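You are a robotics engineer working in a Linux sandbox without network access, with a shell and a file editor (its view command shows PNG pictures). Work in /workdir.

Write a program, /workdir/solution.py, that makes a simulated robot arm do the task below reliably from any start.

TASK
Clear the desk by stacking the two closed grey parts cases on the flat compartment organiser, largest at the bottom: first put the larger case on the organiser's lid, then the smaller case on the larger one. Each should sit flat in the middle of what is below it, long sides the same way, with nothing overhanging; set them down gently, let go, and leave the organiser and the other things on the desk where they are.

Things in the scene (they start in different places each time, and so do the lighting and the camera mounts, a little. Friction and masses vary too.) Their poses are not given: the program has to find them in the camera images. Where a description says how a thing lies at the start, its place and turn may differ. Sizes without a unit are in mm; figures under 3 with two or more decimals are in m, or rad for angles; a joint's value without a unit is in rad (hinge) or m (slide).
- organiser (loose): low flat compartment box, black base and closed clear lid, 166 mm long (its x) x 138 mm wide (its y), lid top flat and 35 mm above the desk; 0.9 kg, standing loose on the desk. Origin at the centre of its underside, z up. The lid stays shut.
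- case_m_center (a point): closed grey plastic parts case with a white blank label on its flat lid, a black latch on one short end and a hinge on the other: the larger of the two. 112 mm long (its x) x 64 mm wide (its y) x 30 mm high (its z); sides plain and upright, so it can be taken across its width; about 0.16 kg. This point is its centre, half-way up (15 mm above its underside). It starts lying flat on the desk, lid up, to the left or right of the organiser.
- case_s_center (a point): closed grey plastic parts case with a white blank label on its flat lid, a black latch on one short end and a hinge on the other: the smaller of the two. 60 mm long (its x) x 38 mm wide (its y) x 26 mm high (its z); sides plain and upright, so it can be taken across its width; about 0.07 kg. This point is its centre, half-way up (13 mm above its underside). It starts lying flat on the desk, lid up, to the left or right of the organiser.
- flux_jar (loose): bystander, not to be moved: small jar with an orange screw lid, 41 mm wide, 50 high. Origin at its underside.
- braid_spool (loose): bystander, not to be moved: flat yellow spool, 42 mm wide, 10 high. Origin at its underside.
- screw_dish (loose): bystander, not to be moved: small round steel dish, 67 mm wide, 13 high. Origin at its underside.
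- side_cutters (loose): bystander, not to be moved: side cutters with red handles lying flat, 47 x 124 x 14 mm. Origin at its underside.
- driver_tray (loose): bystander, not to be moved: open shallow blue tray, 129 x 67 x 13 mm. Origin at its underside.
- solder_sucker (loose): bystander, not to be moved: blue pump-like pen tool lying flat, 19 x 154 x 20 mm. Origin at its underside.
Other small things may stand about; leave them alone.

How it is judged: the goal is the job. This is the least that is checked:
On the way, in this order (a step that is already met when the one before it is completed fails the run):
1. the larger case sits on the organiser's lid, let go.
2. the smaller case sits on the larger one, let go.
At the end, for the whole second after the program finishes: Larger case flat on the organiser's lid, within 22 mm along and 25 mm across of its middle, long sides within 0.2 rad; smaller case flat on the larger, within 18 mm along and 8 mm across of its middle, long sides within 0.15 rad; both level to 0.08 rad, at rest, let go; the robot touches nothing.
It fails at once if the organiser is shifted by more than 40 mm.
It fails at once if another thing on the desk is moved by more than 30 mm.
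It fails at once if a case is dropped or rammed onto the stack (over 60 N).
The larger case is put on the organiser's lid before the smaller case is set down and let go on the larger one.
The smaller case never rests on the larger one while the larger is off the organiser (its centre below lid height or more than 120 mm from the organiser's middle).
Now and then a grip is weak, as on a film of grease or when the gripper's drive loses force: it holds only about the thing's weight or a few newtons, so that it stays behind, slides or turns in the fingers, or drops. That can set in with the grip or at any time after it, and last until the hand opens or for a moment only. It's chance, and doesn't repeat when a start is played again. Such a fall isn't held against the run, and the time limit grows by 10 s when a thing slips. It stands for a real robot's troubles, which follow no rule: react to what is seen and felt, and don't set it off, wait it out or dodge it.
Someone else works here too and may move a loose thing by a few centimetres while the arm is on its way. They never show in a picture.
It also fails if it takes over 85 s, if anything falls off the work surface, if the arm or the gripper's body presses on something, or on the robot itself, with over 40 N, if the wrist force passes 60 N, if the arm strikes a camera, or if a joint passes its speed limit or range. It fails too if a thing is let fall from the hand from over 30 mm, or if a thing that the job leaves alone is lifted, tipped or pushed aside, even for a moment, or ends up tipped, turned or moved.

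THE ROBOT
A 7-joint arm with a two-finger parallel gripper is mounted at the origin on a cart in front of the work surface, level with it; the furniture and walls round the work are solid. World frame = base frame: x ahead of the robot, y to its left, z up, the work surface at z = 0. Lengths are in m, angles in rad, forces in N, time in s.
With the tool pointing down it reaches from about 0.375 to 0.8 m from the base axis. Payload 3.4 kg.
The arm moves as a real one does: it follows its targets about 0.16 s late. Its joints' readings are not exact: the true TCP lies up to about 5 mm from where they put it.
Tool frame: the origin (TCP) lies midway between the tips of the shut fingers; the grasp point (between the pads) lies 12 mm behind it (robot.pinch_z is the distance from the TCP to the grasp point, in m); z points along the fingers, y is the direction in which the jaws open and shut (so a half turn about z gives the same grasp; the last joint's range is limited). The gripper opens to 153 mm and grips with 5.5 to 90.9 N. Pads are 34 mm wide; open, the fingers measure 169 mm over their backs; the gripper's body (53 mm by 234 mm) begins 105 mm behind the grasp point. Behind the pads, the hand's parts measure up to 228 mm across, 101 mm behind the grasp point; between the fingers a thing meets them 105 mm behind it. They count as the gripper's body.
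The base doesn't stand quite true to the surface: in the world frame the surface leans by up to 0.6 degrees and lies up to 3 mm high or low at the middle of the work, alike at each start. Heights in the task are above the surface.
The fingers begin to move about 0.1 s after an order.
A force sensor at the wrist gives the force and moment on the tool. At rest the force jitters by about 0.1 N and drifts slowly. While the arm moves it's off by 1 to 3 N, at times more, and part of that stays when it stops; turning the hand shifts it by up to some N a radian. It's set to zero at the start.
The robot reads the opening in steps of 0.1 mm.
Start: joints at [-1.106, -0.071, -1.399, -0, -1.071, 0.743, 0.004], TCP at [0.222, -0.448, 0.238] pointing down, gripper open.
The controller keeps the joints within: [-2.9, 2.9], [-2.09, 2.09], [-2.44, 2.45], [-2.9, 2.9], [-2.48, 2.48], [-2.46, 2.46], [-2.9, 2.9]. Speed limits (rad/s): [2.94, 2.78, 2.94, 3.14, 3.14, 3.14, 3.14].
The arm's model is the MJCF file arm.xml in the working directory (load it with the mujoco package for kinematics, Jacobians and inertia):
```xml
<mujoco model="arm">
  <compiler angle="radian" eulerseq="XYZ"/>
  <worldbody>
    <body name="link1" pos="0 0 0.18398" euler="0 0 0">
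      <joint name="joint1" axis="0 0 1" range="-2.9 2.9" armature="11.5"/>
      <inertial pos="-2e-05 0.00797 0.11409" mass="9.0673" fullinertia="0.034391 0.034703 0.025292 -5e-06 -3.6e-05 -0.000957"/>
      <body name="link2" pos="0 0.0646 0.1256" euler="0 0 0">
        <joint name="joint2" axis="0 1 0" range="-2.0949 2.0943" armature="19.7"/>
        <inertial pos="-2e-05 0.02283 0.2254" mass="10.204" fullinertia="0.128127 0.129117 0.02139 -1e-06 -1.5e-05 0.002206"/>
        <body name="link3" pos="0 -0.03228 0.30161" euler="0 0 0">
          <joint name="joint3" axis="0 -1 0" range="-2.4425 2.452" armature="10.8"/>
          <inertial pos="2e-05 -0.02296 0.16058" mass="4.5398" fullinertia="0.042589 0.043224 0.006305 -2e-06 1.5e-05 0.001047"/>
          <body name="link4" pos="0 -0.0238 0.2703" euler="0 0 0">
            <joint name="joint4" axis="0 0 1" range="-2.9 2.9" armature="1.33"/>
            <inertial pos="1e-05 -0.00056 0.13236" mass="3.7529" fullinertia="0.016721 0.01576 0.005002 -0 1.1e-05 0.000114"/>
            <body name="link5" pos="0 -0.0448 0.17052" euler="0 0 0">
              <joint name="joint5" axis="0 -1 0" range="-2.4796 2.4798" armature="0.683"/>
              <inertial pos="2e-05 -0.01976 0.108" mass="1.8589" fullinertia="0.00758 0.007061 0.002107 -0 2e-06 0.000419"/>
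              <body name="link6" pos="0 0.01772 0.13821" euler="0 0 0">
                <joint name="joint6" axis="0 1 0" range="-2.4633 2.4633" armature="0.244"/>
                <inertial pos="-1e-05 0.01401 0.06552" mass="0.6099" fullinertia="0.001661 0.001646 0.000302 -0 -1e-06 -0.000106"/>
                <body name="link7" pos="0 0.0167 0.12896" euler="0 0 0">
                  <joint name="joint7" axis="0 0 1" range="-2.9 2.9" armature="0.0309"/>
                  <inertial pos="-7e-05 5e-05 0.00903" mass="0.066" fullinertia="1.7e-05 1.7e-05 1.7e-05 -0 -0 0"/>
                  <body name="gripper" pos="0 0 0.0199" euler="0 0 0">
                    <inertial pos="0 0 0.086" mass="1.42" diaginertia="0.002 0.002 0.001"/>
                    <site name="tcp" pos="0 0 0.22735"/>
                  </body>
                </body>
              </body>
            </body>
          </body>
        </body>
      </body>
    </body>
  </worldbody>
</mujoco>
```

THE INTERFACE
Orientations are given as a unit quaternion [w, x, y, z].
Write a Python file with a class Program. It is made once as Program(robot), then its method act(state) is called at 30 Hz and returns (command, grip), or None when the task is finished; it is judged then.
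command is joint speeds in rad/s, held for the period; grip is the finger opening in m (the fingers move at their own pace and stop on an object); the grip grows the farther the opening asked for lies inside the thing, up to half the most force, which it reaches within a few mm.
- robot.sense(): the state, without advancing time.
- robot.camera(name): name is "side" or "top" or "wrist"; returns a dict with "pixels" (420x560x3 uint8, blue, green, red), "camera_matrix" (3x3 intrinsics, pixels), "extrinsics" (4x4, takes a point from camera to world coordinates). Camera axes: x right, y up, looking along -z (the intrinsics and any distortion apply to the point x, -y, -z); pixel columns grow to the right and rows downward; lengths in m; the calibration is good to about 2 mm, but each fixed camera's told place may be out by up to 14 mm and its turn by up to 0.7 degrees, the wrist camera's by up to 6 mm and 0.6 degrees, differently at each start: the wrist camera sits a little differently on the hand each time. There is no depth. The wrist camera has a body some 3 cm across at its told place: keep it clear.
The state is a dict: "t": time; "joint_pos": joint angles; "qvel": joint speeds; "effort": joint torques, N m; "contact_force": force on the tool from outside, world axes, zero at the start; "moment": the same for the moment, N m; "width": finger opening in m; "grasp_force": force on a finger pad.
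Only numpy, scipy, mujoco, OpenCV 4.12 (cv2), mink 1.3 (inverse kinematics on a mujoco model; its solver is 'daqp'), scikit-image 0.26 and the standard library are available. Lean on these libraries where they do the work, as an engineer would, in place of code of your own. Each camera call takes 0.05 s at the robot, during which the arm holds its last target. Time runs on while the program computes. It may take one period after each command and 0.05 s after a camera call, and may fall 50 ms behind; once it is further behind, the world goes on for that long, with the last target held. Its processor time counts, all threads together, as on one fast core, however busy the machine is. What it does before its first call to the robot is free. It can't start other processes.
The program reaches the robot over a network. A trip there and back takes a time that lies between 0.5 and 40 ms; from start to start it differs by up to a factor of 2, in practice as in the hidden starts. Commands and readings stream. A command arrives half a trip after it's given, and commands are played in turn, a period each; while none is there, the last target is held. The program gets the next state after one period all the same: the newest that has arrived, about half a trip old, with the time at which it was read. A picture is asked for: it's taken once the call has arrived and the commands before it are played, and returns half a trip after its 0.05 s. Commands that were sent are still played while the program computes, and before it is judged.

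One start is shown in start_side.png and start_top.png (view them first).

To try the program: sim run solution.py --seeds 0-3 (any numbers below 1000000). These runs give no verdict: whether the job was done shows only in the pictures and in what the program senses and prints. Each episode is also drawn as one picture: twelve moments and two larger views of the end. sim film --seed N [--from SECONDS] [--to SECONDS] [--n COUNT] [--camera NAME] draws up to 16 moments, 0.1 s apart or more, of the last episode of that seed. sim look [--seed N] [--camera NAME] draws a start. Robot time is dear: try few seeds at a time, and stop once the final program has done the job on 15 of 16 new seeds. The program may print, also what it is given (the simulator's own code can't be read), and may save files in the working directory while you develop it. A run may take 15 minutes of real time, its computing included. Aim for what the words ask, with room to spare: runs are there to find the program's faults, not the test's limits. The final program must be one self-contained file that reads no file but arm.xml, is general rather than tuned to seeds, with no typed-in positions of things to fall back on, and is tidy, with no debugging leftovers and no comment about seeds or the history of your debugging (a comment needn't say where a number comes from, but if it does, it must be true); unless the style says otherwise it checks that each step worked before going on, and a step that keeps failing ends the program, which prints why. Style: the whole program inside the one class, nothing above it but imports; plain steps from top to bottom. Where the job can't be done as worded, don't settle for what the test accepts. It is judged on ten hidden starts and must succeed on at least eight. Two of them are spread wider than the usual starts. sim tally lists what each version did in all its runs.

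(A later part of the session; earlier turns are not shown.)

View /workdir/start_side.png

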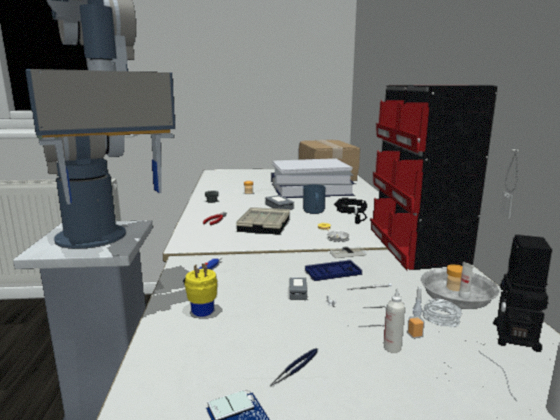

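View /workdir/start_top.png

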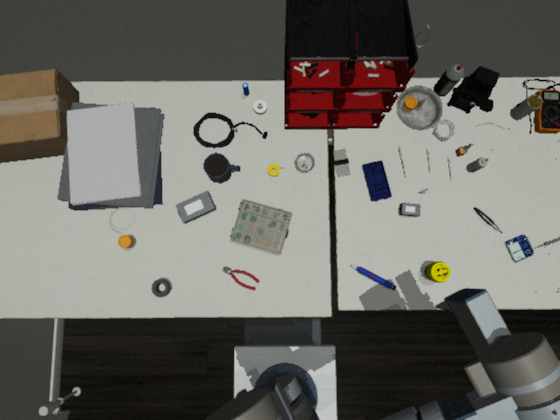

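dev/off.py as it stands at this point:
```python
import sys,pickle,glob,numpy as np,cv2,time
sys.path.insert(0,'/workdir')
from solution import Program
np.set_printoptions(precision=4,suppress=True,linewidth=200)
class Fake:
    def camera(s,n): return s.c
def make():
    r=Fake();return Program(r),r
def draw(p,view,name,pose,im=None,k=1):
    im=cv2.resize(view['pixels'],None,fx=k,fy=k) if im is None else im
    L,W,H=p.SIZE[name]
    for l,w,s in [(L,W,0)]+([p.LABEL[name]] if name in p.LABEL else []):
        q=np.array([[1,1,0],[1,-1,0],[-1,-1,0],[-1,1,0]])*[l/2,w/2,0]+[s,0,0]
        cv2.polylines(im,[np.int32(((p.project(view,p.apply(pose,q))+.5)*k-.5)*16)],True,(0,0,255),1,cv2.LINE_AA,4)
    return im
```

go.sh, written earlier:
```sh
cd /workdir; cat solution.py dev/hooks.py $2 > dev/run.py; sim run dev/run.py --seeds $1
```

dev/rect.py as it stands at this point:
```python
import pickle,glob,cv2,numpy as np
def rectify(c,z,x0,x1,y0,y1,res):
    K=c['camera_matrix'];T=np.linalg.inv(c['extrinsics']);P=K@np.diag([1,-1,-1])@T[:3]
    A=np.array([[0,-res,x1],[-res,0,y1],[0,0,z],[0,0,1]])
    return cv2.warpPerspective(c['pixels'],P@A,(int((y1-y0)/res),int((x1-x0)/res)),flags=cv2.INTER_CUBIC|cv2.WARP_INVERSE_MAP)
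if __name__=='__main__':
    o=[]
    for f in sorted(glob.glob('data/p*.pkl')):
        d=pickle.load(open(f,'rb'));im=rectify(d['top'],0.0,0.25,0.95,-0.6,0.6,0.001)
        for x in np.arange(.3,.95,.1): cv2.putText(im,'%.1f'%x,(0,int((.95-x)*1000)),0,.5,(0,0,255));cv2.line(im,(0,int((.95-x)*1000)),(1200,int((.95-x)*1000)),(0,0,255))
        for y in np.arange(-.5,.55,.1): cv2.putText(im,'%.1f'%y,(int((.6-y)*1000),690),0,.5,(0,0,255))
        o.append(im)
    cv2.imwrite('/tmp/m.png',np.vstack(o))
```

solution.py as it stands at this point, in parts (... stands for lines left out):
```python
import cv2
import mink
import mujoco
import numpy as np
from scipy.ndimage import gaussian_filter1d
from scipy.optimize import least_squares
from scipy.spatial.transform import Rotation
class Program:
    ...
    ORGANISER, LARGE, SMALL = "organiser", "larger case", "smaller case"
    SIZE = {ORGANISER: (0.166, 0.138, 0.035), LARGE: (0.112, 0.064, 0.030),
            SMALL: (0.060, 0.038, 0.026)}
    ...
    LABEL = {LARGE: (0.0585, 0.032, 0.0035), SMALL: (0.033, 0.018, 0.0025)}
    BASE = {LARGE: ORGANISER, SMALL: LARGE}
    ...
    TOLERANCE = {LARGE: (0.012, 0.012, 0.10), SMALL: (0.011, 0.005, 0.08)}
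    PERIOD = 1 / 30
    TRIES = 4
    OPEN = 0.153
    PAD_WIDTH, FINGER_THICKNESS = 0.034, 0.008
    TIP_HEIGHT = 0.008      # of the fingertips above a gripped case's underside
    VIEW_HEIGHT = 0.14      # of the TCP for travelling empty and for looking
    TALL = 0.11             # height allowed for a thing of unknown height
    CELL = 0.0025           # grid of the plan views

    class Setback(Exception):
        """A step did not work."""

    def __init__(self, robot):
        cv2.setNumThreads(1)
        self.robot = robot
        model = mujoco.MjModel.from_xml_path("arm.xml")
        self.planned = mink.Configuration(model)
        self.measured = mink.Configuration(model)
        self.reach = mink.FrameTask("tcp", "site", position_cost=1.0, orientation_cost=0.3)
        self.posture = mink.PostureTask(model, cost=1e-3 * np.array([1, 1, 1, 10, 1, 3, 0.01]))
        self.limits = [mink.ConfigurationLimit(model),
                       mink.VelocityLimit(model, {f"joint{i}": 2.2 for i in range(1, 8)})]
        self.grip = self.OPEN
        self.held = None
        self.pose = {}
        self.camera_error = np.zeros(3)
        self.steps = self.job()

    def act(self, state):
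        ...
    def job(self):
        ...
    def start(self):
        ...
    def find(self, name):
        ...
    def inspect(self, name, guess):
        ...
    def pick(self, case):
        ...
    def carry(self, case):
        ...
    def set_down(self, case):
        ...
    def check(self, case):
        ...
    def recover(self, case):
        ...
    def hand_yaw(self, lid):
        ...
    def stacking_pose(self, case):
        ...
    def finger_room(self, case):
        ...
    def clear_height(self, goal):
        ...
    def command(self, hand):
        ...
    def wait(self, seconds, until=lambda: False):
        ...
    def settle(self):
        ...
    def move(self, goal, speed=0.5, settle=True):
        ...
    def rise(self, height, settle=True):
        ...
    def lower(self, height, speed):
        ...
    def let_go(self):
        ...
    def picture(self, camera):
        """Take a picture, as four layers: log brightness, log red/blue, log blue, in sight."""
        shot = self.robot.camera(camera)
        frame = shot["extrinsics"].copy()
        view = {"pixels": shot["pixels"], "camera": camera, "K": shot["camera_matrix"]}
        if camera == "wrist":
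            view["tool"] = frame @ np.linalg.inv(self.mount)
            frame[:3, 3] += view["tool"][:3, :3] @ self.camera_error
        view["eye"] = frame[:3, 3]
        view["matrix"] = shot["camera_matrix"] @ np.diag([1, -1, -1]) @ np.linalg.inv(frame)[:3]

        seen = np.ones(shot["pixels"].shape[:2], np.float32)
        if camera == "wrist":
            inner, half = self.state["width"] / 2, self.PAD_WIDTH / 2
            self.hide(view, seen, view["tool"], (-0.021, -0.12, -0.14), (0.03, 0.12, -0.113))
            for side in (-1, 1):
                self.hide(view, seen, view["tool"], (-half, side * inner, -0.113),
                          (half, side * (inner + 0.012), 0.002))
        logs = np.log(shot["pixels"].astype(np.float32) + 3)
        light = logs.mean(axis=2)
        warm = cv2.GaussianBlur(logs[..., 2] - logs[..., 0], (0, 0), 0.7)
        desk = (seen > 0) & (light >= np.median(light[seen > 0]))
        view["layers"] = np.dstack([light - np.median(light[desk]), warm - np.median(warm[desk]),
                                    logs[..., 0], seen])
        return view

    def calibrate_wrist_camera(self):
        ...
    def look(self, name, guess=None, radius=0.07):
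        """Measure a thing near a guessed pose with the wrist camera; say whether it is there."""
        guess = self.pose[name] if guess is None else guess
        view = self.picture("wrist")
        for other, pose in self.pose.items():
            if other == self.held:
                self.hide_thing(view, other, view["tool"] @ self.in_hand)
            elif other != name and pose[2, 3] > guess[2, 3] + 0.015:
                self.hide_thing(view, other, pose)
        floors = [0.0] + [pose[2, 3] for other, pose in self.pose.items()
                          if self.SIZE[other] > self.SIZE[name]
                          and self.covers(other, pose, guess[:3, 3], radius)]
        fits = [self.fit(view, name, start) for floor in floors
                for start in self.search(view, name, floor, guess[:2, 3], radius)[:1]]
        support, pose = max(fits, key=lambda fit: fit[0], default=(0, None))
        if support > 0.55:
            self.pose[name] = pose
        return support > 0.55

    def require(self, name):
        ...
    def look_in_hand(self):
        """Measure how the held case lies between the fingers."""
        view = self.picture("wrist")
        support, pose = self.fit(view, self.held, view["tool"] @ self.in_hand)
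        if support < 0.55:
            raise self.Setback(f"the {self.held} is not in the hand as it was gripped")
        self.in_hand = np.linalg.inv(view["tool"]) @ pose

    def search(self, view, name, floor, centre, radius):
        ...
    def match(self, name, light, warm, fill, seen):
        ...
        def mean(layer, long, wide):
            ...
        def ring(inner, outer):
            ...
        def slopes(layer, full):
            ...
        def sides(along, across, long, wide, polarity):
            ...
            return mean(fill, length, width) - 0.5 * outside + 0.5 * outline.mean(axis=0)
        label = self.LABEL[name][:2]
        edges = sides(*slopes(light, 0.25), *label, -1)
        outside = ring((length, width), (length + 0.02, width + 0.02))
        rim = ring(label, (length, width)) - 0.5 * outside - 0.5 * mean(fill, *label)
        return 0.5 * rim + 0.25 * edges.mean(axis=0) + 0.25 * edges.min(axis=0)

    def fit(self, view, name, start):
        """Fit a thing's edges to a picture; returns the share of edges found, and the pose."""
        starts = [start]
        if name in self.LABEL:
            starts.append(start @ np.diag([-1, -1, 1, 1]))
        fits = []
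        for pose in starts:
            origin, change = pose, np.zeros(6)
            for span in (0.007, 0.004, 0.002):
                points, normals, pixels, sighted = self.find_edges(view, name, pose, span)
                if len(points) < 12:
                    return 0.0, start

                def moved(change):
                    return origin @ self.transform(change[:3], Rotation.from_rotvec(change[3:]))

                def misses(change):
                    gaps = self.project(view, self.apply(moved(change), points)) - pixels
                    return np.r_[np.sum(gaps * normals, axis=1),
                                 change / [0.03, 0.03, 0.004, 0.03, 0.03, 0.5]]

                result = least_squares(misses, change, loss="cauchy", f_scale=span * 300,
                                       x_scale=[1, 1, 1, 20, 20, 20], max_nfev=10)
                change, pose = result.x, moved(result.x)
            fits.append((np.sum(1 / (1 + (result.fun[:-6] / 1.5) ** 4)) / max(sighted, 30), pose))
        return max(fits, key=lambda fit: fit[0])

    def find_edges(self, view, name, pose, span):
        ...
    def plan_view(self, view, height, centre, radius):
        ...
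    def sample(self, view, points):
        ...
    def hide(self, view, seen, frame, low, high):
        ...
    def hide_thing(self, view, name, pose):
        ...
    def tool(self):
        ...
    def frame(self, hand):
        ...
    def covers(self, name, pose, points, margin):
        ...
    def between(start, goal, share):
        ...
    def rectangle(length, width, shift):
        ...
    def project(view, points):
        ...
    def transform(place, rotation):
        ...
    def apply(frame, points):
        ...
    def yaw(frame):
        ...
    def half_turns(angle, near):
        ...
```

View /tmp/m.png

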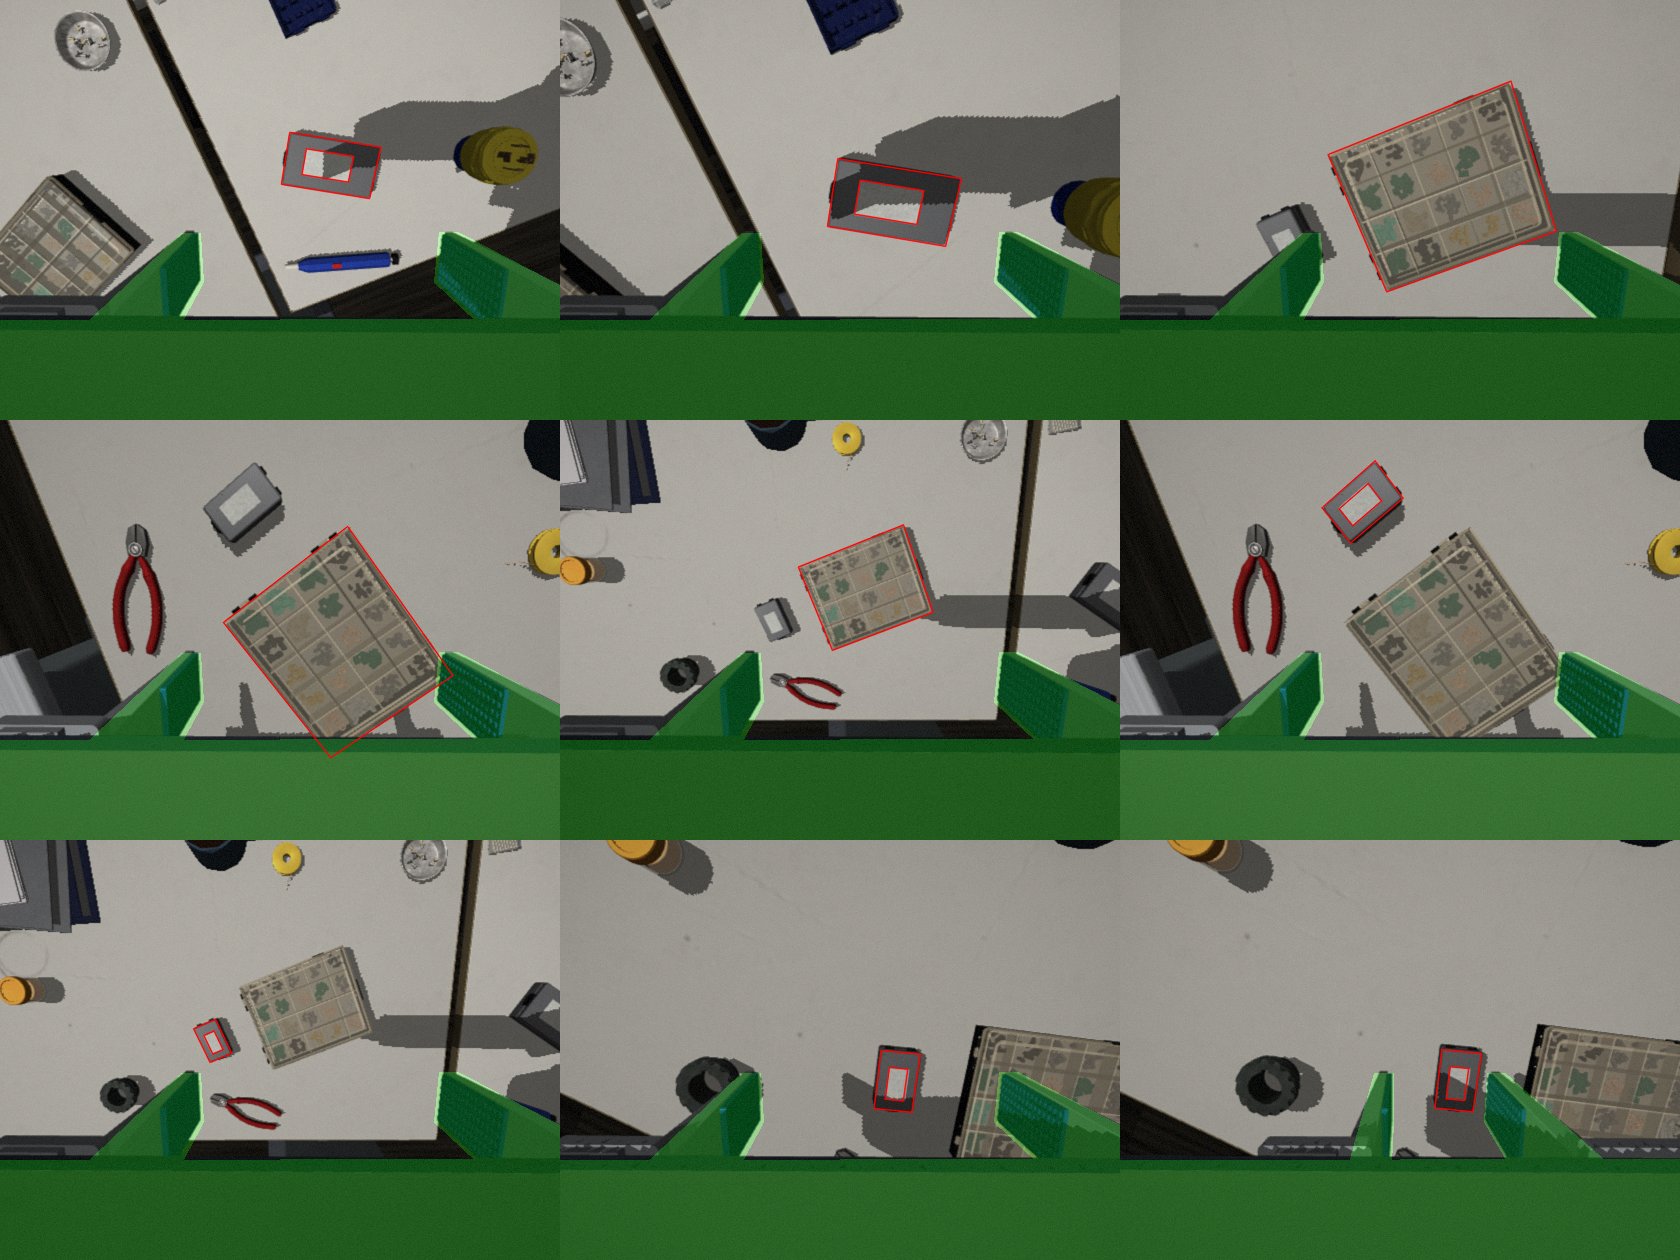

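```bash
cd /workdir; python - <<'E'
s=open('solution.py').read()
s=s.replace('''    CELL = 0.0025           # grid of the plan views
''','''    CELL = 0.0025           # grid of the plan views
    # How far a fit may stray from its start: shifts along x, y, z and turns about them.
    FLAT = (0.03, 0.03, 0.0002, 0.002, 0.002, 0.5)
    GRIPPED = (0.03, 0.03, 0.002, 0.002, 0.03, 0.5)
''')
s=s.replace("self.fit(view, name, start) for floor","self.fit(view, name, start, self.FLAT) for floor")
s=s.replace('view["tool"] @ self.in_hand)\n        if support','view["tool"] @ self.in_hand, self.GRIPPED)\n        if support')
s=s.replace("def fit(self, view, name, start):","def fit(self, view, name, start, slack):")
s=s.replace('''np.r_[np.sum(gaps * normals, axis=1),
                                 change / [0.03, 0.03, 0.004, 0.03, 0.03, 0.5]]''','''np.r_[np.sum(gaps * normals, axis=1), change / slack]''')
open('solution.py','w').write(s)
s=open('dev/hooks.py').read()
s=s.replace("name, start)","name, *a)")
open('dev/hooks.py','w').write(s)
E
bash dev/go.sh 1-2
```

```text
seed 1: ran (36.58 s, 2.04 s of it while the program computed)
  peaks (forces smoothed over 0.04 s; joint_speed as a share of its limit): {'wrist_N': 13.53, 'joint_speed': 0.69}
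  printed:
      3.2 look organiser True [0.99] (array([404.9, 139. ,  37.8]), np.float64(2.91), array([-0., -0.]))
    The pads are not in sight; keeping the told camera place.
      3.2 look organiser True [0.99] (array([404.9, 139. ,  37.7]), np.float64(2.91), array([-0., -0.]))
      5.9 look larger case True [0.92] (array([ 515.4, -309.5,   33.9]), np.float64(1.197), array([-0., -0.]))
      7.5 look larger case True [0.95] (array([ 514.7, -308.1,   35.4]), np.float64(1.194), array([-0.04, -0.  ]))
      10.8 hand larger case True [0.92] (array([ -0.8,   3.8, -24.6]), np.float64(-3.139), array([ 0.05, -0.  ]))
      14.5 hand larger case True [0.92] (array([ -0.8,   3.8, -24.9]), np.float64(-3.139), array([ 0.05, -0.  ]))
      14.5 look organiser True [0.95] (array([404.9, 139.1,  35. ]), np.float64(2.909), array([-0.,  0.]))
      19.8 look larger case True [0.96 0.96] (array([406. , 139.6,  65.1]), np.float64(-0.234), array([-0., -0.]))
      19.8 look organiser True [0.99] (array([405.2, 138.6,  37.6]), np.float64(2.909), array([-0., -0.]))
    19.8 s: the larger case sits -0.6 mm along, -1.2 mm across and -0.001 rad off the middle of the organiser
      22.1 look smaller case True [0.94] (array([405.4, 396.9,  26. ]), np.float64(1.145), array([ 0., -0.]))
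      23.5 look smaller case True [0.87] (array([405.2, 394.6,  22. ]), np.float64(1.142), array([0., 0.]))
      26.9 hand smaller case True [0.77] (array([  0.8,   3.8, -17.7]), np.float64(-3.136), array([-0.04, -0.  ]))
      29.5 hand smaller case True [0.75] (array([  0.7,   2.1, -18.1]), np.float64(-3.139), array([-0.03,  0.  ]))
      29.5 look larger case True [0.47 0.93] (array([406.5, 139.6,  67.6]), np.float64(-0.231), array([-0., -0.]))
      35.0 look smaller case True [0.5  0.61 0.62] (array([407.8, 141.1,  93.5]), np.float64(-0.23), array([-0., -0.]))
      35.0 look larger case True [0.46 0.94] (array([406.5, 139.8,  67.5]), np.float64(2.906), array([0., 0.]))
    35.0 s: the smaller case sits -1.0 mm along, -1.6 mm across and 0.005 rad off the middle of the larger case
    Both cases are stacked.
    data/r1799218752381129022.pkl cam [0. 0. 0.]
seed 2: stopped at 56.27 s: the force at the wrist passed 60 N (56.27 s, 3.51 s of it while the program computed)
  peaks (forces smoothed over 0.04 s; joint_speed as a share of its limit): {'wrist_N': 60.21, 'joint_speed': 0.58}; upsets: ['case_m was moved 19 mm at 1.8 s']
  printed:
      3.2 look organiser True [0.96] (array([473. ,  87.3,  35. ]), np.float64(1.944), array([-0., -0.]))
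      3.2 look organiser True [0.96] (array([476.5,  82.6,  35. ]), np.float64(1.943), array([-0., -0.]))
      5.5 look larger case True [0.91] (array([ 458.2, -309.5,   30. ]), np.float64(1.005), array([-0.,  0.]))
      7.0 look larger case True [0.85] (array([ 457.8, -310.4,   35.4]), np.float64(1.007), array([-0., -0.]))
      10.2 hand larger case True [0.87] (array([  0.1,  -0.1, -22. ]), np.float64(-0.002), array([ 0.03, -0.  ]))
      13.2 hand larger case True [0.94] (array([ -0.5,  -0.1, -22.1]), np.float64(0.001), array([ 0., -0.]))
      13.2 look organiser True [0.9] (array([476.1,  82.8,  35. ]), np.float64(1.943), array([-0., -0.]))
      17.8 look larger case True [0.96 0.95] (array([477.2,  83.2,  69.4]), np.float64(1.946), array([-0., -0.]))
      17.8 look organiser True [0.97] (array([476.7,  82.7,  35. ]), np.float64(1.944), array([-0., -0.]))
    17.8 s: the larger case sits 0.2 mm along, -0.7 mm across and 0.002 rad off the middle of the organiser
      20.4 look smaller case True [0.86 0.94 0.37] (array([427. , 232.5,  18.5]), np.float64(-2.732), array([-0., -0.]))
      22.1 look smaller case True [0.86] (array([425.9, 232.4,  20.1]), np.float64(-2.743), array([-0., -0.]))
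      25.8 hand smaller case True [0.94] (array([  0.7,   1.2, -28.5]), np.float64(-3.129), array([-0.17, -0.  ]))
      28.7 hand smaller case True [0.91] (array([  0.5,   1.2, -28.8]), np.float64(-3.135), array([-0.17,  0.  ]))
      28.7 look larger case True [0.38 0.88] (array([475. ,  86.9,  65. ]), np.float64(1.943), array([-0., -0.]))
      32.2 look smaller case True [0.48 0.81 0.82] (array([479.8,  79.3,  91.1]), np.float64(1.955), array([ 0.19, -0.01]))
      32.2 look larger case False [0.51 0.44] (array([475. ,  86.9,  65. ]), np.float64(1.943), array([-0., -0.]))
    32.2 s: the larger case is not where it was expected
      34.3 look smaller case True [0.82 0.82 0.84] (array([479.5,  82.3,  84.2]), np.float64(-1.21), array([-0.,  0.]))
      35.5 look smaller case True [0.39 0.79 0.74] (array([478.5,  81.9,  85.8]), np.float64(-1.207), array([-0., -0.]))
      39.5 hand smaller case True [0.81] (array([ -3.8,  -1.7, -16.4]), np.float64(0.004), array([0.01, 0.  ]))
      40.7 hand smaller case True [0.8] (array([ -3.8,  -1.8, -16.2]), np.float64(0.0), array([0.01, 0.  ]))
      40.7 look larger case True [0.39 0.82] (array([475.2,  86.6,  65. ]), np.float64(1.937), array([ 0., -0.]))
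      46.1 look smaller case True [0.47 0.82 0.79] (array([476.4,  86.8,  83.3]), np.float64(-1.212), array([-0.,  0.]))
      46.1 look larger case False [0.53 0.46] (array([475.2,  86.6,  65. ]), np.float64(1.937), array([ 0., -0.]))
    46.1 s: the larger case is not where it was expected
      48.1 look smaller case True [0.48 0.84 0.83] (array([476. ,  86.7,  84.2]), np.float64(-1.221), array([-0., -0.]))
      49.6 look smaller case True [0.56 0.79 0.79] (array([475.4,  85.8,  84.6]), np.float64(-1.209), array([-0., -0.]))
      53.5 hand smaller case True [0.93] (array([  7.8,   1.2, -28.7]), np.float64(-3.134), array([-0.15, -0.  ]))
      54.5 hand smaller case True [0.93] (array([  1.8,   2.1, -32.8]), np.float64(0.027), array([-0.03,  0.  ]))
      54.5 look larger case True [0.35 0.87] (array([475.,  87.,  65.]), np.float64(1.945), array([-0., -0.]))
seed 1 drawn, picture: /workdir/pics/film_5_1.png
seed 2 drawn, picture: /workdir/pics/film_5_2.png
2 run
```

```bash
cd /workdir; ls data/r*; cat > dev/show.py <<'E'
from off import *
f=sys.argv[1];D=pickle.load(open(f,'rb'));p,r=make();p.mount=D['mount'];o=[]
for L in D['looks']:
    n,r.c,p.state=D['shots'][L['shot']];p.camera_error=L['before']['camera_error'];v=p.picture('wrist')
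    T=L['pose'] if L['kind']=='look' else v['tool']@L['pose']
    im=v['pixels'].copy()
    if T is not None: draw(p,v,L['name'],T,im)
    im=im[:330,60:560].copy()
    cv2.putText(im,'%d %.1f %s %s %.2f'%(L['shot'],p.state['t'],L['kind'],L['name'][:5],L['sup']),(5,20),0,.6,(0,255,0) if L['ok'] else (0,0,255),2);o.append(im)
if len(sys.argv)>2: o=o[int(sys.argv[2]):int(sys.argv[3])]
while len(o)%4:o.append(o[0]*0)
cv2.imwrite('/tmp/m.png',np.vstack([np.hstack(o[i:i+4]) for i in range(0,len(o),4)]))
E
cat > dev/forces.py <<'E'
from off import *
D=pickle.load(open(sys.argv[1],'rb'));a,b=float(sys.argv[2]),float(sys.argv[3]);k=int(sys.argv[4]) if len(sys.argv)>4 else 1
for st,h,tp,g,held in D['log'][::k]:
    if a<=st['t']<=b: print('%.2f'%st['t'],'cmd z %.1f z %.1f'%(h[2]*1e3,tp[2]*1e3),'F',st['contact_force'].round(1),'M',st['moment'].round(2),'w %.1f/%.1f gf %.1f'%(st['width']*1e3,g*1e3,st['grasp_force']),held)
E
f=$(ls data/r*|head -1); python dev/show.py $f; python dev/forces.py $f 9 11 2; python dev/forces.py $f 16 18.8
```

View /tmp/m.png

View /workdir/pics/film_5_2.png

```text
data/r1799218752381129022.pkl
9.02 cmd z 23.2 z 28.1 F [-0.4  0.7 -0.5] M [ 0.02 -0.   -0.01] w 84.0/84.0 gf 0.0 None
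9.08 cmd z 21.5 z 26.4 F [-0.1  0.7 -0.1] M [ 0.02 -0.   -0.01] w 84.0/84.0 gf 0.0 None
9.15 cmd z 19.9 z 24.7 F [-0.2  1.   0.4] M [ 0.02 -0.   -0.01] w 84.0/84.0 gf 0.0 None
9.22 cmd z 18.2 z 23.1 F [0.1 1.  0.5] M [ 0.02 -0.   -0.01] w 84.0/84.0 gf 0.0 None
9.28 cmd z 16.5 z 21.4 F [0.1 1.1 0.2] M [ 0.02 -0.   -0.01] w 84.0/84.0 gf 0.0 None
9.35 cmd z 14.9 z 19.7 F [-0.5  0.7  0.1] M [ 0.02 -0.01 -0.01] w 84.0/84.0 gf 0.0 None
9.42 cmd z 13.4 z 18.1 F [-0.4  1.3 -0.2] M [ 0.02 -0.   -0.01] w 84.0/84.0 gf 0.0 None
9.48 cmd z 13.4 z 16.4 F [-0.3  1.2 -0.2] M [ 0.02 -0.01 -0.02] w 84.0/84.0 gf 0.0 None
9.55 cmd z 13.4 z 14.8 F [0.1 1.4 0.2] M [ 0.02 -0.01 -0.01] w 84.0/84.0 gf 0.0 None
9.62 cmd z 13.4 z 13.7 F [-0.5  1.1 -0. ] M [ 0.02 -0.   -0.02] w 84.0/84.0 gf 0.0 None
9.68 cmd z 13.4 z 13.4 F [-0.1  1.  -0. ] M [ 0.03  0.01 -0.02] w 84.0/84.0 gf 0.0 None
9.75 cmd z 13.4 z 13.4 F [-0.1  1.   0.3] M [ 0.02 -0.02 -0.01] w 84.0/56.0 gf 0.0 None
9.82 cmd z 13.4 z 13.4 F [-0.1  1.   0.2] M [ 0.01 -0.   -0.01] w 84.0/56.0 gf 0.0 None
9.88 cmd z 13.4 z 13.4 F [-0.2  1.   0.2] M [ 0.02 -0.01 -0.01] w 76.5/56.0 gf 0.0 None
9.95 cmd z 13.4 z 13.5 F [-1.2  1.1  4.4] M [ 0.08  0.32 -0.04] w 63.9/56.0 gf 22.4 None
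10.02 cmd z 13.4 z 13.5 F [-0.6  1.   1.4] M [-0.02  0.01 -0.01] w 63.9/56.0 gf 45.4 None
10.08 cmd z 13.5 z 13.5 F [-0.5  0.9  1.6] M [-0.03  0.   -0.01] w 63.9/56.0 gf 45.4 larger case
10.15 cmd z 15.9 z 13.5 F [-0.6  1.   1.5] M [-0.04  0.   -0.01] w 63.9/56.0 gf 45.4 larger case
10.22 cmd z 21.7 z 13.5 F [-0.5  0.9  0.1] M [-0.    0.04 -0.  ] w 63.9/56.0 gf 45.4 larger case
10.28 cmd z 28.2 z 13.9 F [ 0.7  0.3 -2.3] M [-0.   -0.04 -0.02] w 63.9/56.0 gf 45.4 larger case
10.35 cmd z 32.5 z 16.4 F [ 0.1  0.8 -2.5] M [ 0.04  0.03 -0.01] w 63.9/56.0 gf 45.4 larger case
10.42 cmd z 33.4 z 21.7 F [-1.1  1.  -2.5] M [ 0.04  0.04 -0.01] w 63.9/56.0 gf 45.4 larger case
10.48 cmd z 33.4 z 28.2 F [ 0.9  0.4 -1.2] M [ 0.02  0.   -0.01] w 63.9/56.0 gf 45.4 larger case
10.55 cmd z 33.4 z 33.3 F [ 0.1 -0.1 -1.2] M [-0.01 -0.04 -0.01] w 63.9/56.0 gf 45.4 larger case
10.62 cmd z 33.4 z 35.4 F [ 0.7  0.7 -1.1] M [-0.01 -0.06 -0.01] w 63.9/56.0 gf 45.4 larger case
10.68 cmd z 33.4 z 35.2 F [-0.4  0.5 -1.3] M [ 0.02  0.01 -0.01] w 63.9/56.0 gf 45.4 larger case
10.75 cmd z 33.4 z 34.6 F [-0.1  1.2 -2.1] M [ 0.01  0.01 -0.01] w 63.9/56.0 gf 45.4 larger case
10.82 cmd z 33.4 z 34.0 F [-0.6  1.3 -1.8] M [ 0.03  0.   -0.01] w 63.9/56.0 gf 45.4 larger case
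16.02 cmd z 84.3 z 102.3 F [ 0.2  0.2 -1.7] M [ 0.03 -0.01 -0.01] w 63.9/56.0 gf 45.4 larger case
16.05 cmd z 81.1 z 99.0 F [-0.3 -0.1 -2.4] M [ 0.03 -0.01 -0.01] w 63.9/56.0 gf 45.4 larger case
16.08 cmd z 78.0 z 95.8 F [-0.5 -0.8 -2.7] M [ 0.02 -0.01 -0.01] w 63.9/56.0 gf 45.4 larger case
16.12 cmd z 75.0 z 92.5 F [-0.6 -0.5 -2.4] M [ 0.02 -0.01 -0.  ] w 63.9/56.0 gf 45.4 larger case
16.15 cmd z 72.1 z 89.2 F [-0.2  0.6 -1.6] M [ 0.02 -0.01 -0.02] w 63.9/56.0 gf 45.4 larger case
16.18 cmd z 69.4 z 86.0 F [-0.9  1.3 -1.6] M [ 0.03 -0.01 -0.02] w 63.9/56.0 gf 45.4 larger case
16.22 cmd z 66.8 z 82.8 F [-0.9  0.3 -2.4] M [ 0.03 -0.01 -0.01] w 63.9/56.0 gf 45.4 larger case
16.25 cmd z 64.4 z 79.8 F [ 0.1  1.  -2.5] M [ 0.02 -0.02 -0.02] w 63.9/56.0 gf 45.4 larger case
16.28 cmd z 62.2 z 76.8 F [ 0.2  1.  -2.2] M [ 0.03 -0.01 -0.  ] w 63.9/56.0 gf 45.4 larger case
16.32 cmd z 60.1 z 73.9 F [ 0.9  1.  -1.6] M [ 0.02 -0.01 -0.01] w 63.9/56.0 gf 45.4 larger case
16.35 cmd z 58.3 z 71.1 F [-0.4  0.2 -1.7] M [ 0.03 -0.01 -0.02] w 63.9/56.0 gf 45.4 larger case
16.38 cmd z 56.6 z 68.5 F [ 0.5  0.6 -1.7] M [ 0.03 -0.01 -0.01] w 63.9/56.0 gf 45.4 larger case
16.42 cmd z 55.2 z 66.1 F [-0.2  0.5 -2.2] M [ 0.03 -0.   -0.01] w 63.9/56.0 gf 45.4 larger case
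16.45 cmd z 53.9 z 63.7 F [ 0.2  0.8 -2.1] M [ 0.02 -0.01 -0.01] w 63.9/56.0 gf 45.4 larger case
16.48 cmd z 52.9 z 61.6 F [-0.4  0.3 -2.3] M [ 0.02 -0.01 -0.01] w 63.9/56.0 gf 45.4 larger case
16.52 cmd z 52.0 z 59.7 F [-0.5  0.2 -2.2] M [ 0.03 -0.01 -0.02] w 63.9/56.0 gf 45.4 larger case
16.55 cmd z 51.4 z 58.0 F [ 0.   0.3 -2.5] M [ 0.03 -0.01 -0.01] w 63.9/56.0 gf 45.4 larger case
16.58 cmd z 50.8 z 56.5 F [-0.1  0.4 -2.3] M [ 0.02 -0.02 -0.01] w 63.9/56.0 gf 45.4 larger case
16.62 cmd z 50.5 z 55.2 F [ 0.7  0.3 -2. ] M [ 0.03 -0.02 -0.01] w 63.9/56.0 gf 45.4 larger case
16.65 cmd z 50.3 z 54.0 F [ 0.2  0.3 -1.8] M [ 0.02 -0.01 -0.  ] w 63.9/56.0 gf 45.4 larger case
16.68 cmd z 50.1 z 53.1 F [ 0.3  0.5 -1.5] M [ 0.02 -0.01 -0.  ] w 63.9/56.0 gf 45.4 larger case
16.72 cmd z 50.1 z 52.4 F [ 0.1  0.6 -1.9] M [ 0.03 -0.01 -0.01] w 63.9/56.0 gf 45.4 larger case
16.75 cmd z 50.1 z 51.8 F [-0.1  0.6 -1.6] M [ 0.02 -0.01 -0.01] w 63.9/56.0 gf 45.4 larger case
16.78 cmd z 50.1 z 51.4 F [ 0.1  0.6 -2. ] M [ 0.02 -0.   -0.01] w 63.9/56.0 gf 45.4 larger case
16.82 cmd z 50.1 z 51.1 F [ 0.1  0.6 -2. ] M [ 0.03 -0.01 -0.  ] w 63.9/56.0 gf 45.4 larger case
16.85 cmd z 50.1 z 50.9 F [ 0.3  0.4 -2. ] M [ 0.03 -0.   -0.01] w 63.9/56.0 gf 45.4 larger case
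16.88 cmd z 50.1 z 50.8 F [ 0.3  0.4 -1.7] M [ 0.02 -0.01 -0.  ] w 63.9/56.0 gf 45.4 larger case
16.92 cmd z 50.1 z 50.8 F [ 0.4  0.4 -1.6] M [ 0.02 -0.01 -0.01] w 63.9/56.0 gf 45.4 larger case
16.95 cmd z 50.1 z 50.8 F [ 0.2  0.4 -1.4] M [ 0.02 -0.01 -0.01] w 63.9/56.0 gf 45.4 larger case
16.98 cmd z 50.1 z 50.8 F [ 0.2  0.4 -1.5] M [ 0.03 -0.01 -0.01] w 63.9/56.0 gf 45.4 larger case
17.02 cmd z 50.1 z 50.8 F [ 0.3  0.5 -1.7] M [ 0.02 -0.01 -0.02] w 63.9/56.0 gf 45.4 larger case
17.05 cmd z 49.8 z 50.7 F [ 0.2  0.4 -1.6] M [ 0.02 -0.01 -0.01] w 63.9/56.0 gf 45.4 larger case
17.08 cmd z 49.6 z 50.7 F [ 0.2  0.3 -1.7] M [ 0.02 -0.01 -0.01] w 63.9/56.0 gf 45.4 larger case
17.12 cmd z 49.3 z 50.7 F [ 0.2  0.4 -1.7] M [ 0.02 -0.01 -0.01] w 63.9/56.0 gf 45.4 larger case
17.15 cmd z 49.0 z 50.6 F [ 0.3  0.6 -1.7] M [ 0.02 -0.01 -0.01] w 63.9/56.0 gf 45.4 larger case
17.18 cmd z 48.8 z 50.5 F [ 0.2  0.5 -1.6] M [ 0.02  0.01 -0.01] w 63.9/56.0 gf 45.4 larger case
17.22 cmd z 48.5 z 50.3 F [ 0.2  0.5 -1.8] M [ 0.03 -0.   -0.  ] w 63.9/56.0 gf 45.4 larger case
17.25 cmd z 48.2 z 50.1 F [ 0.2  0.5 -1.8] M [ 0.03 -0.01 -0.02] w 63.9/56.0 gf 45.4 larger case
17.28 cmd z 48.0 z 49.8 F [ 0.4  0.3 -1.7] M [ 0.02 -0.   -0.01] w 63.9/56.0 gf 45.4 larger case
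17.32 cmd z 47.7 z 49.5 F [ 0.4  0.2 -1.9] M [ 0.03 -0.01 -0.01] w 63.9/56.0 gf 45.4 larger case
17.35 cmd z 47.4 z 49.2 F [ 0.2  0.3 -2.1] M [ 0.01 -0.02 -0.01] w 63.9/56.0 gf 45.4 larger case
17.38 cmd z 47.2 z 48.9 F [ 0.1  0.3 -2.2] M [ 0.03 -0.01 -0.01] w 63.9/56.0 gf 45.4 larger case
17.42 cmd z 46.9 z 48.6 F [ 0.1  0.2 -2. ] M [ 0.02 -0.01 -0.01] w 63.9/56.0 gf 45.4 larger case
17.45 cmd z 46.6 z 48.2 F [ 0.2  0.5 -1.4] M [ 0.02 -0.   -0.01] w 63.9/56.0 gf 45.4 larger case
17.48 cmd z 46.4 z 47.9 F [ 0.5  0.5 -1.8] M [ 0.02 -0.01 -0.01] w 63.9/56.0 gf 45.4 larger case
17.52 cmd z 46.1 z 47.7 F [ 0.5  0.5 -1.8] M [ 0.03 -0.01 -0.01] w 63.9/56.0 gf 45.4 larger case
17.55 cmd z 45.8 z 47.4 F [ 0.4  0.6 -2. ] M [ 0.02 -0.02 -0.01] w 63.9/56.0 gf 45.4 larger case
17.58 cmd z 45.6 z 47.1 F [ 0.3  0.5 -1.8] M [ 0.03 -0.01 -0.01] w 63.9/56.0 gf 45.4 larger case
17.62 cmd z 45.3 z 46.9 F [ 0.1  0.6 -1.8] M [ 0.03 -0.   -0.02] w 63.9/56.0 gf 45.4 larger case
17.65 cmd z 45.0 z 46.7 F [ 0.1  0.3 -1.7] M [ 0.02 -0.01 -0.01] w 63.9/56.0 gf 45.4 larger case
17.68 cmd z 44.8 z 46.4 F [-0.   0.5 -1.5] M [ 0.03 -0.01 -0.01] w 63.9/56.0 gf 45.4 larger case
17.72 cmd z 44.5 z 46.2 F [ 0.5  0.8 -1.8] M [ 0.02 -0.01 -0.01] w 63.9/56.0 gf 45.4 larger case
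17.75 cmd z 44.2 z 45.9 F [ 0.1  0.6 -1.5] M [ 0.02 -0.01 -0.01] w 63.9/56.0 gf 45.4 larger case
17.78 cmd z 44.0 z 45.6 F [ 0.1  0.5 -0.9] M [ 0.03 -0.02 -0.01] w 63.9/56.0 gf 45.4 larger case
17.82 cmd z 45.4 z 45.4 F [-2.1  0.5  4. ] M [0.08 0.26 0.01] w 63.9/56.0 gf 45.3 larger case
17.85 cmd z 45.4 z 45.3 F [-3.8 -0.2  8.6] M [-0.05  0.49 -0.  ] w 63.9/56.0 gf 45.3 larger case
17.88 cmd z 45.4 z 45.2 F [-4.5 -0.6 10. ] M [-0.15  0.57 -0.02] w 63.9/56.0 gf 45.3 larger case
17.92 cmd z 45.4 z 45.2 F [-4.1 -0.9  9.2] M [-0.24  0.52 -0.04] w 63.9/56.0 gf 45.3 larger case
17.95 cmd z 45.4 z 45.2 F [-4.2 -0.9  9.2] M [-0.21  0.52 -0.04] w 63.9/56.0 gf 45.3 larger case
17.98 cmd z 45.4 z 45.2 F [-4.  -0.9  8.8] M [-0.22  0.49 -0.04] w 63.9/79.9 gf 45.3 None
18.02 cmd z 45.4 z 45.2 F [-3.9 -1.   8.3] M [-0.25  0.5  -0.04] w 63.9/79.9 gf 45.3 None
18.05 cmd z 45.4 z 45.3 F [-3.8 -1.1  7.6] M [-0.3   0.52 -0.06] w 63.9/79.9 gf 45.3 None
18.08 cmd z 45.4 z 45.3 F [-3.6 -1.2  7.1] M [-0.31  0.52 -0.06] w 63.9/79.9 gf 45.3 None
18.12 cmd z 45.4 z 45.2 F [ 0.7  0.5 -0.2] M [ 0.02 -0.04 -0.01] w 66.3/79.9 gf 0.0 None
18.15 cmd z 45.4 z 45.3 F [ 0.3  0.6 -0.2] M [ 0.02  0.   -0.01] w 71.4/79.9 gf 0.0 None
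18.18 cmd z 45.4 z 45.2 F [0.4 0.6 0.4] M [ 0.03 -0.02 -0.01] w 75.6/79.9 gf 0.0 None
18.22 cmd z 45.5 z 45.3 F [0.3 0.5 0.1] M [ 0.02 -0.   -0.01] w 77.8/79.9 gf 0.0 None
18.25 cmd z 46.2 z 45.3 F [0.4 0.5 0.2] M [ 0.03 -0.01 -0.01] w 78.9/79.9 gf 0.0 None
18.28 cmd z 47.7 z 45.2 F [0.4 0.5 0.2] M [ 0.02 -0.02 -0.01] w 79.3/79.9 gf 0.0 None
18.32 cmd z 50.3 z 45.2 F [ 0.4  0.6 -0. ] M [ 0.02 -0.02 -0.01] w 79.7/79.9 gf 0.0 None
18.35 cmd z 53.8 z 45.3 F [0.6 0.6 0. ] M [ 0.03 -0.03 -0.01] w 79.8/79.9 gf 0.0 None
18.38 cmd z 58.1 z 45.4 F [ 0.5  0.5 -0.2] M [ 0.02 -0.02 -0.01] w 79.8/79.9 gf 0.0 None
18.42 cmd z 62.9 z 45.9 F [ 0.5  0.2 -0.6] M [ 0.02 -0.02 -0.01] w 79.8/79.9 gf 0.0 None
18.45 cmd z 67.9 z 46.9 F [ 0.1  0.9 -0.8] M [ 0.03 -0.02 -0.01] w 79.9/79.9 gf 0.0 None
18.48 cmd z 72.7 z 48.8 F [-0.4  0.4 -0.6] M [ 0.03 -0.01 -0.01] w 79.9/79.9 gf 0.0 None
18.52 cmd z 77.0 z 51.5 F [-0.5  0.7 -0.5] M [ 0.02  0.   -0.01] w 79.9/79.9 gf 0.0 None
18.55 cmd z 80.5 z 55.1 F [-0.9  0.4  0.1] M [ 0.    0.02 -0.01] w 79.9/79.9 gf 0.0 None
18.58 cmd z 83.1 z 59.5 F [-1.1  0.8 -1.1] M [ 0.01  0.03 -0.  ] w 79.9/79.9 gf 0.0 None
18.62 cmd z 84.6 z 64.5 F [ 0.   0.8 -0.3] M [ 0.01  0.02 -0.01] w 79.9/79.9 gf 0.0 None
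18.65 cmd z 85.3 z 69.7 F [-0.1  0.5 -0.6] M [ 0.01 -0.   -0.  ] w 79.9/79.9 gf 0.0 None
18.68 cmd z 85.4 z 74.7 F [ 0.4 -0.9  1.3] M [ 0.02 -0.01 -0.  ] w 79.9/79.9 gf 0.0 None
18.72 cmd z 85.5 z 79.2 F [ 0.2 -0.8  1.4] M [ 0.03 -0.02 -0.01] w 79.9/153.0 gf 0.0 None
18.75 cmd z 86.0 z 82.9 F [0.2 0.3 2.8] M [ 0.03 -0.03 -0.  ] w 79.9/153.0 gf 0.0 None
18.78 cmd z 87.1 z 85.4 F [-0.3  1.5  2.2] M [ 0.04 -0.05 -0.01] w 79.9/153.0 gf 0.0 None
```

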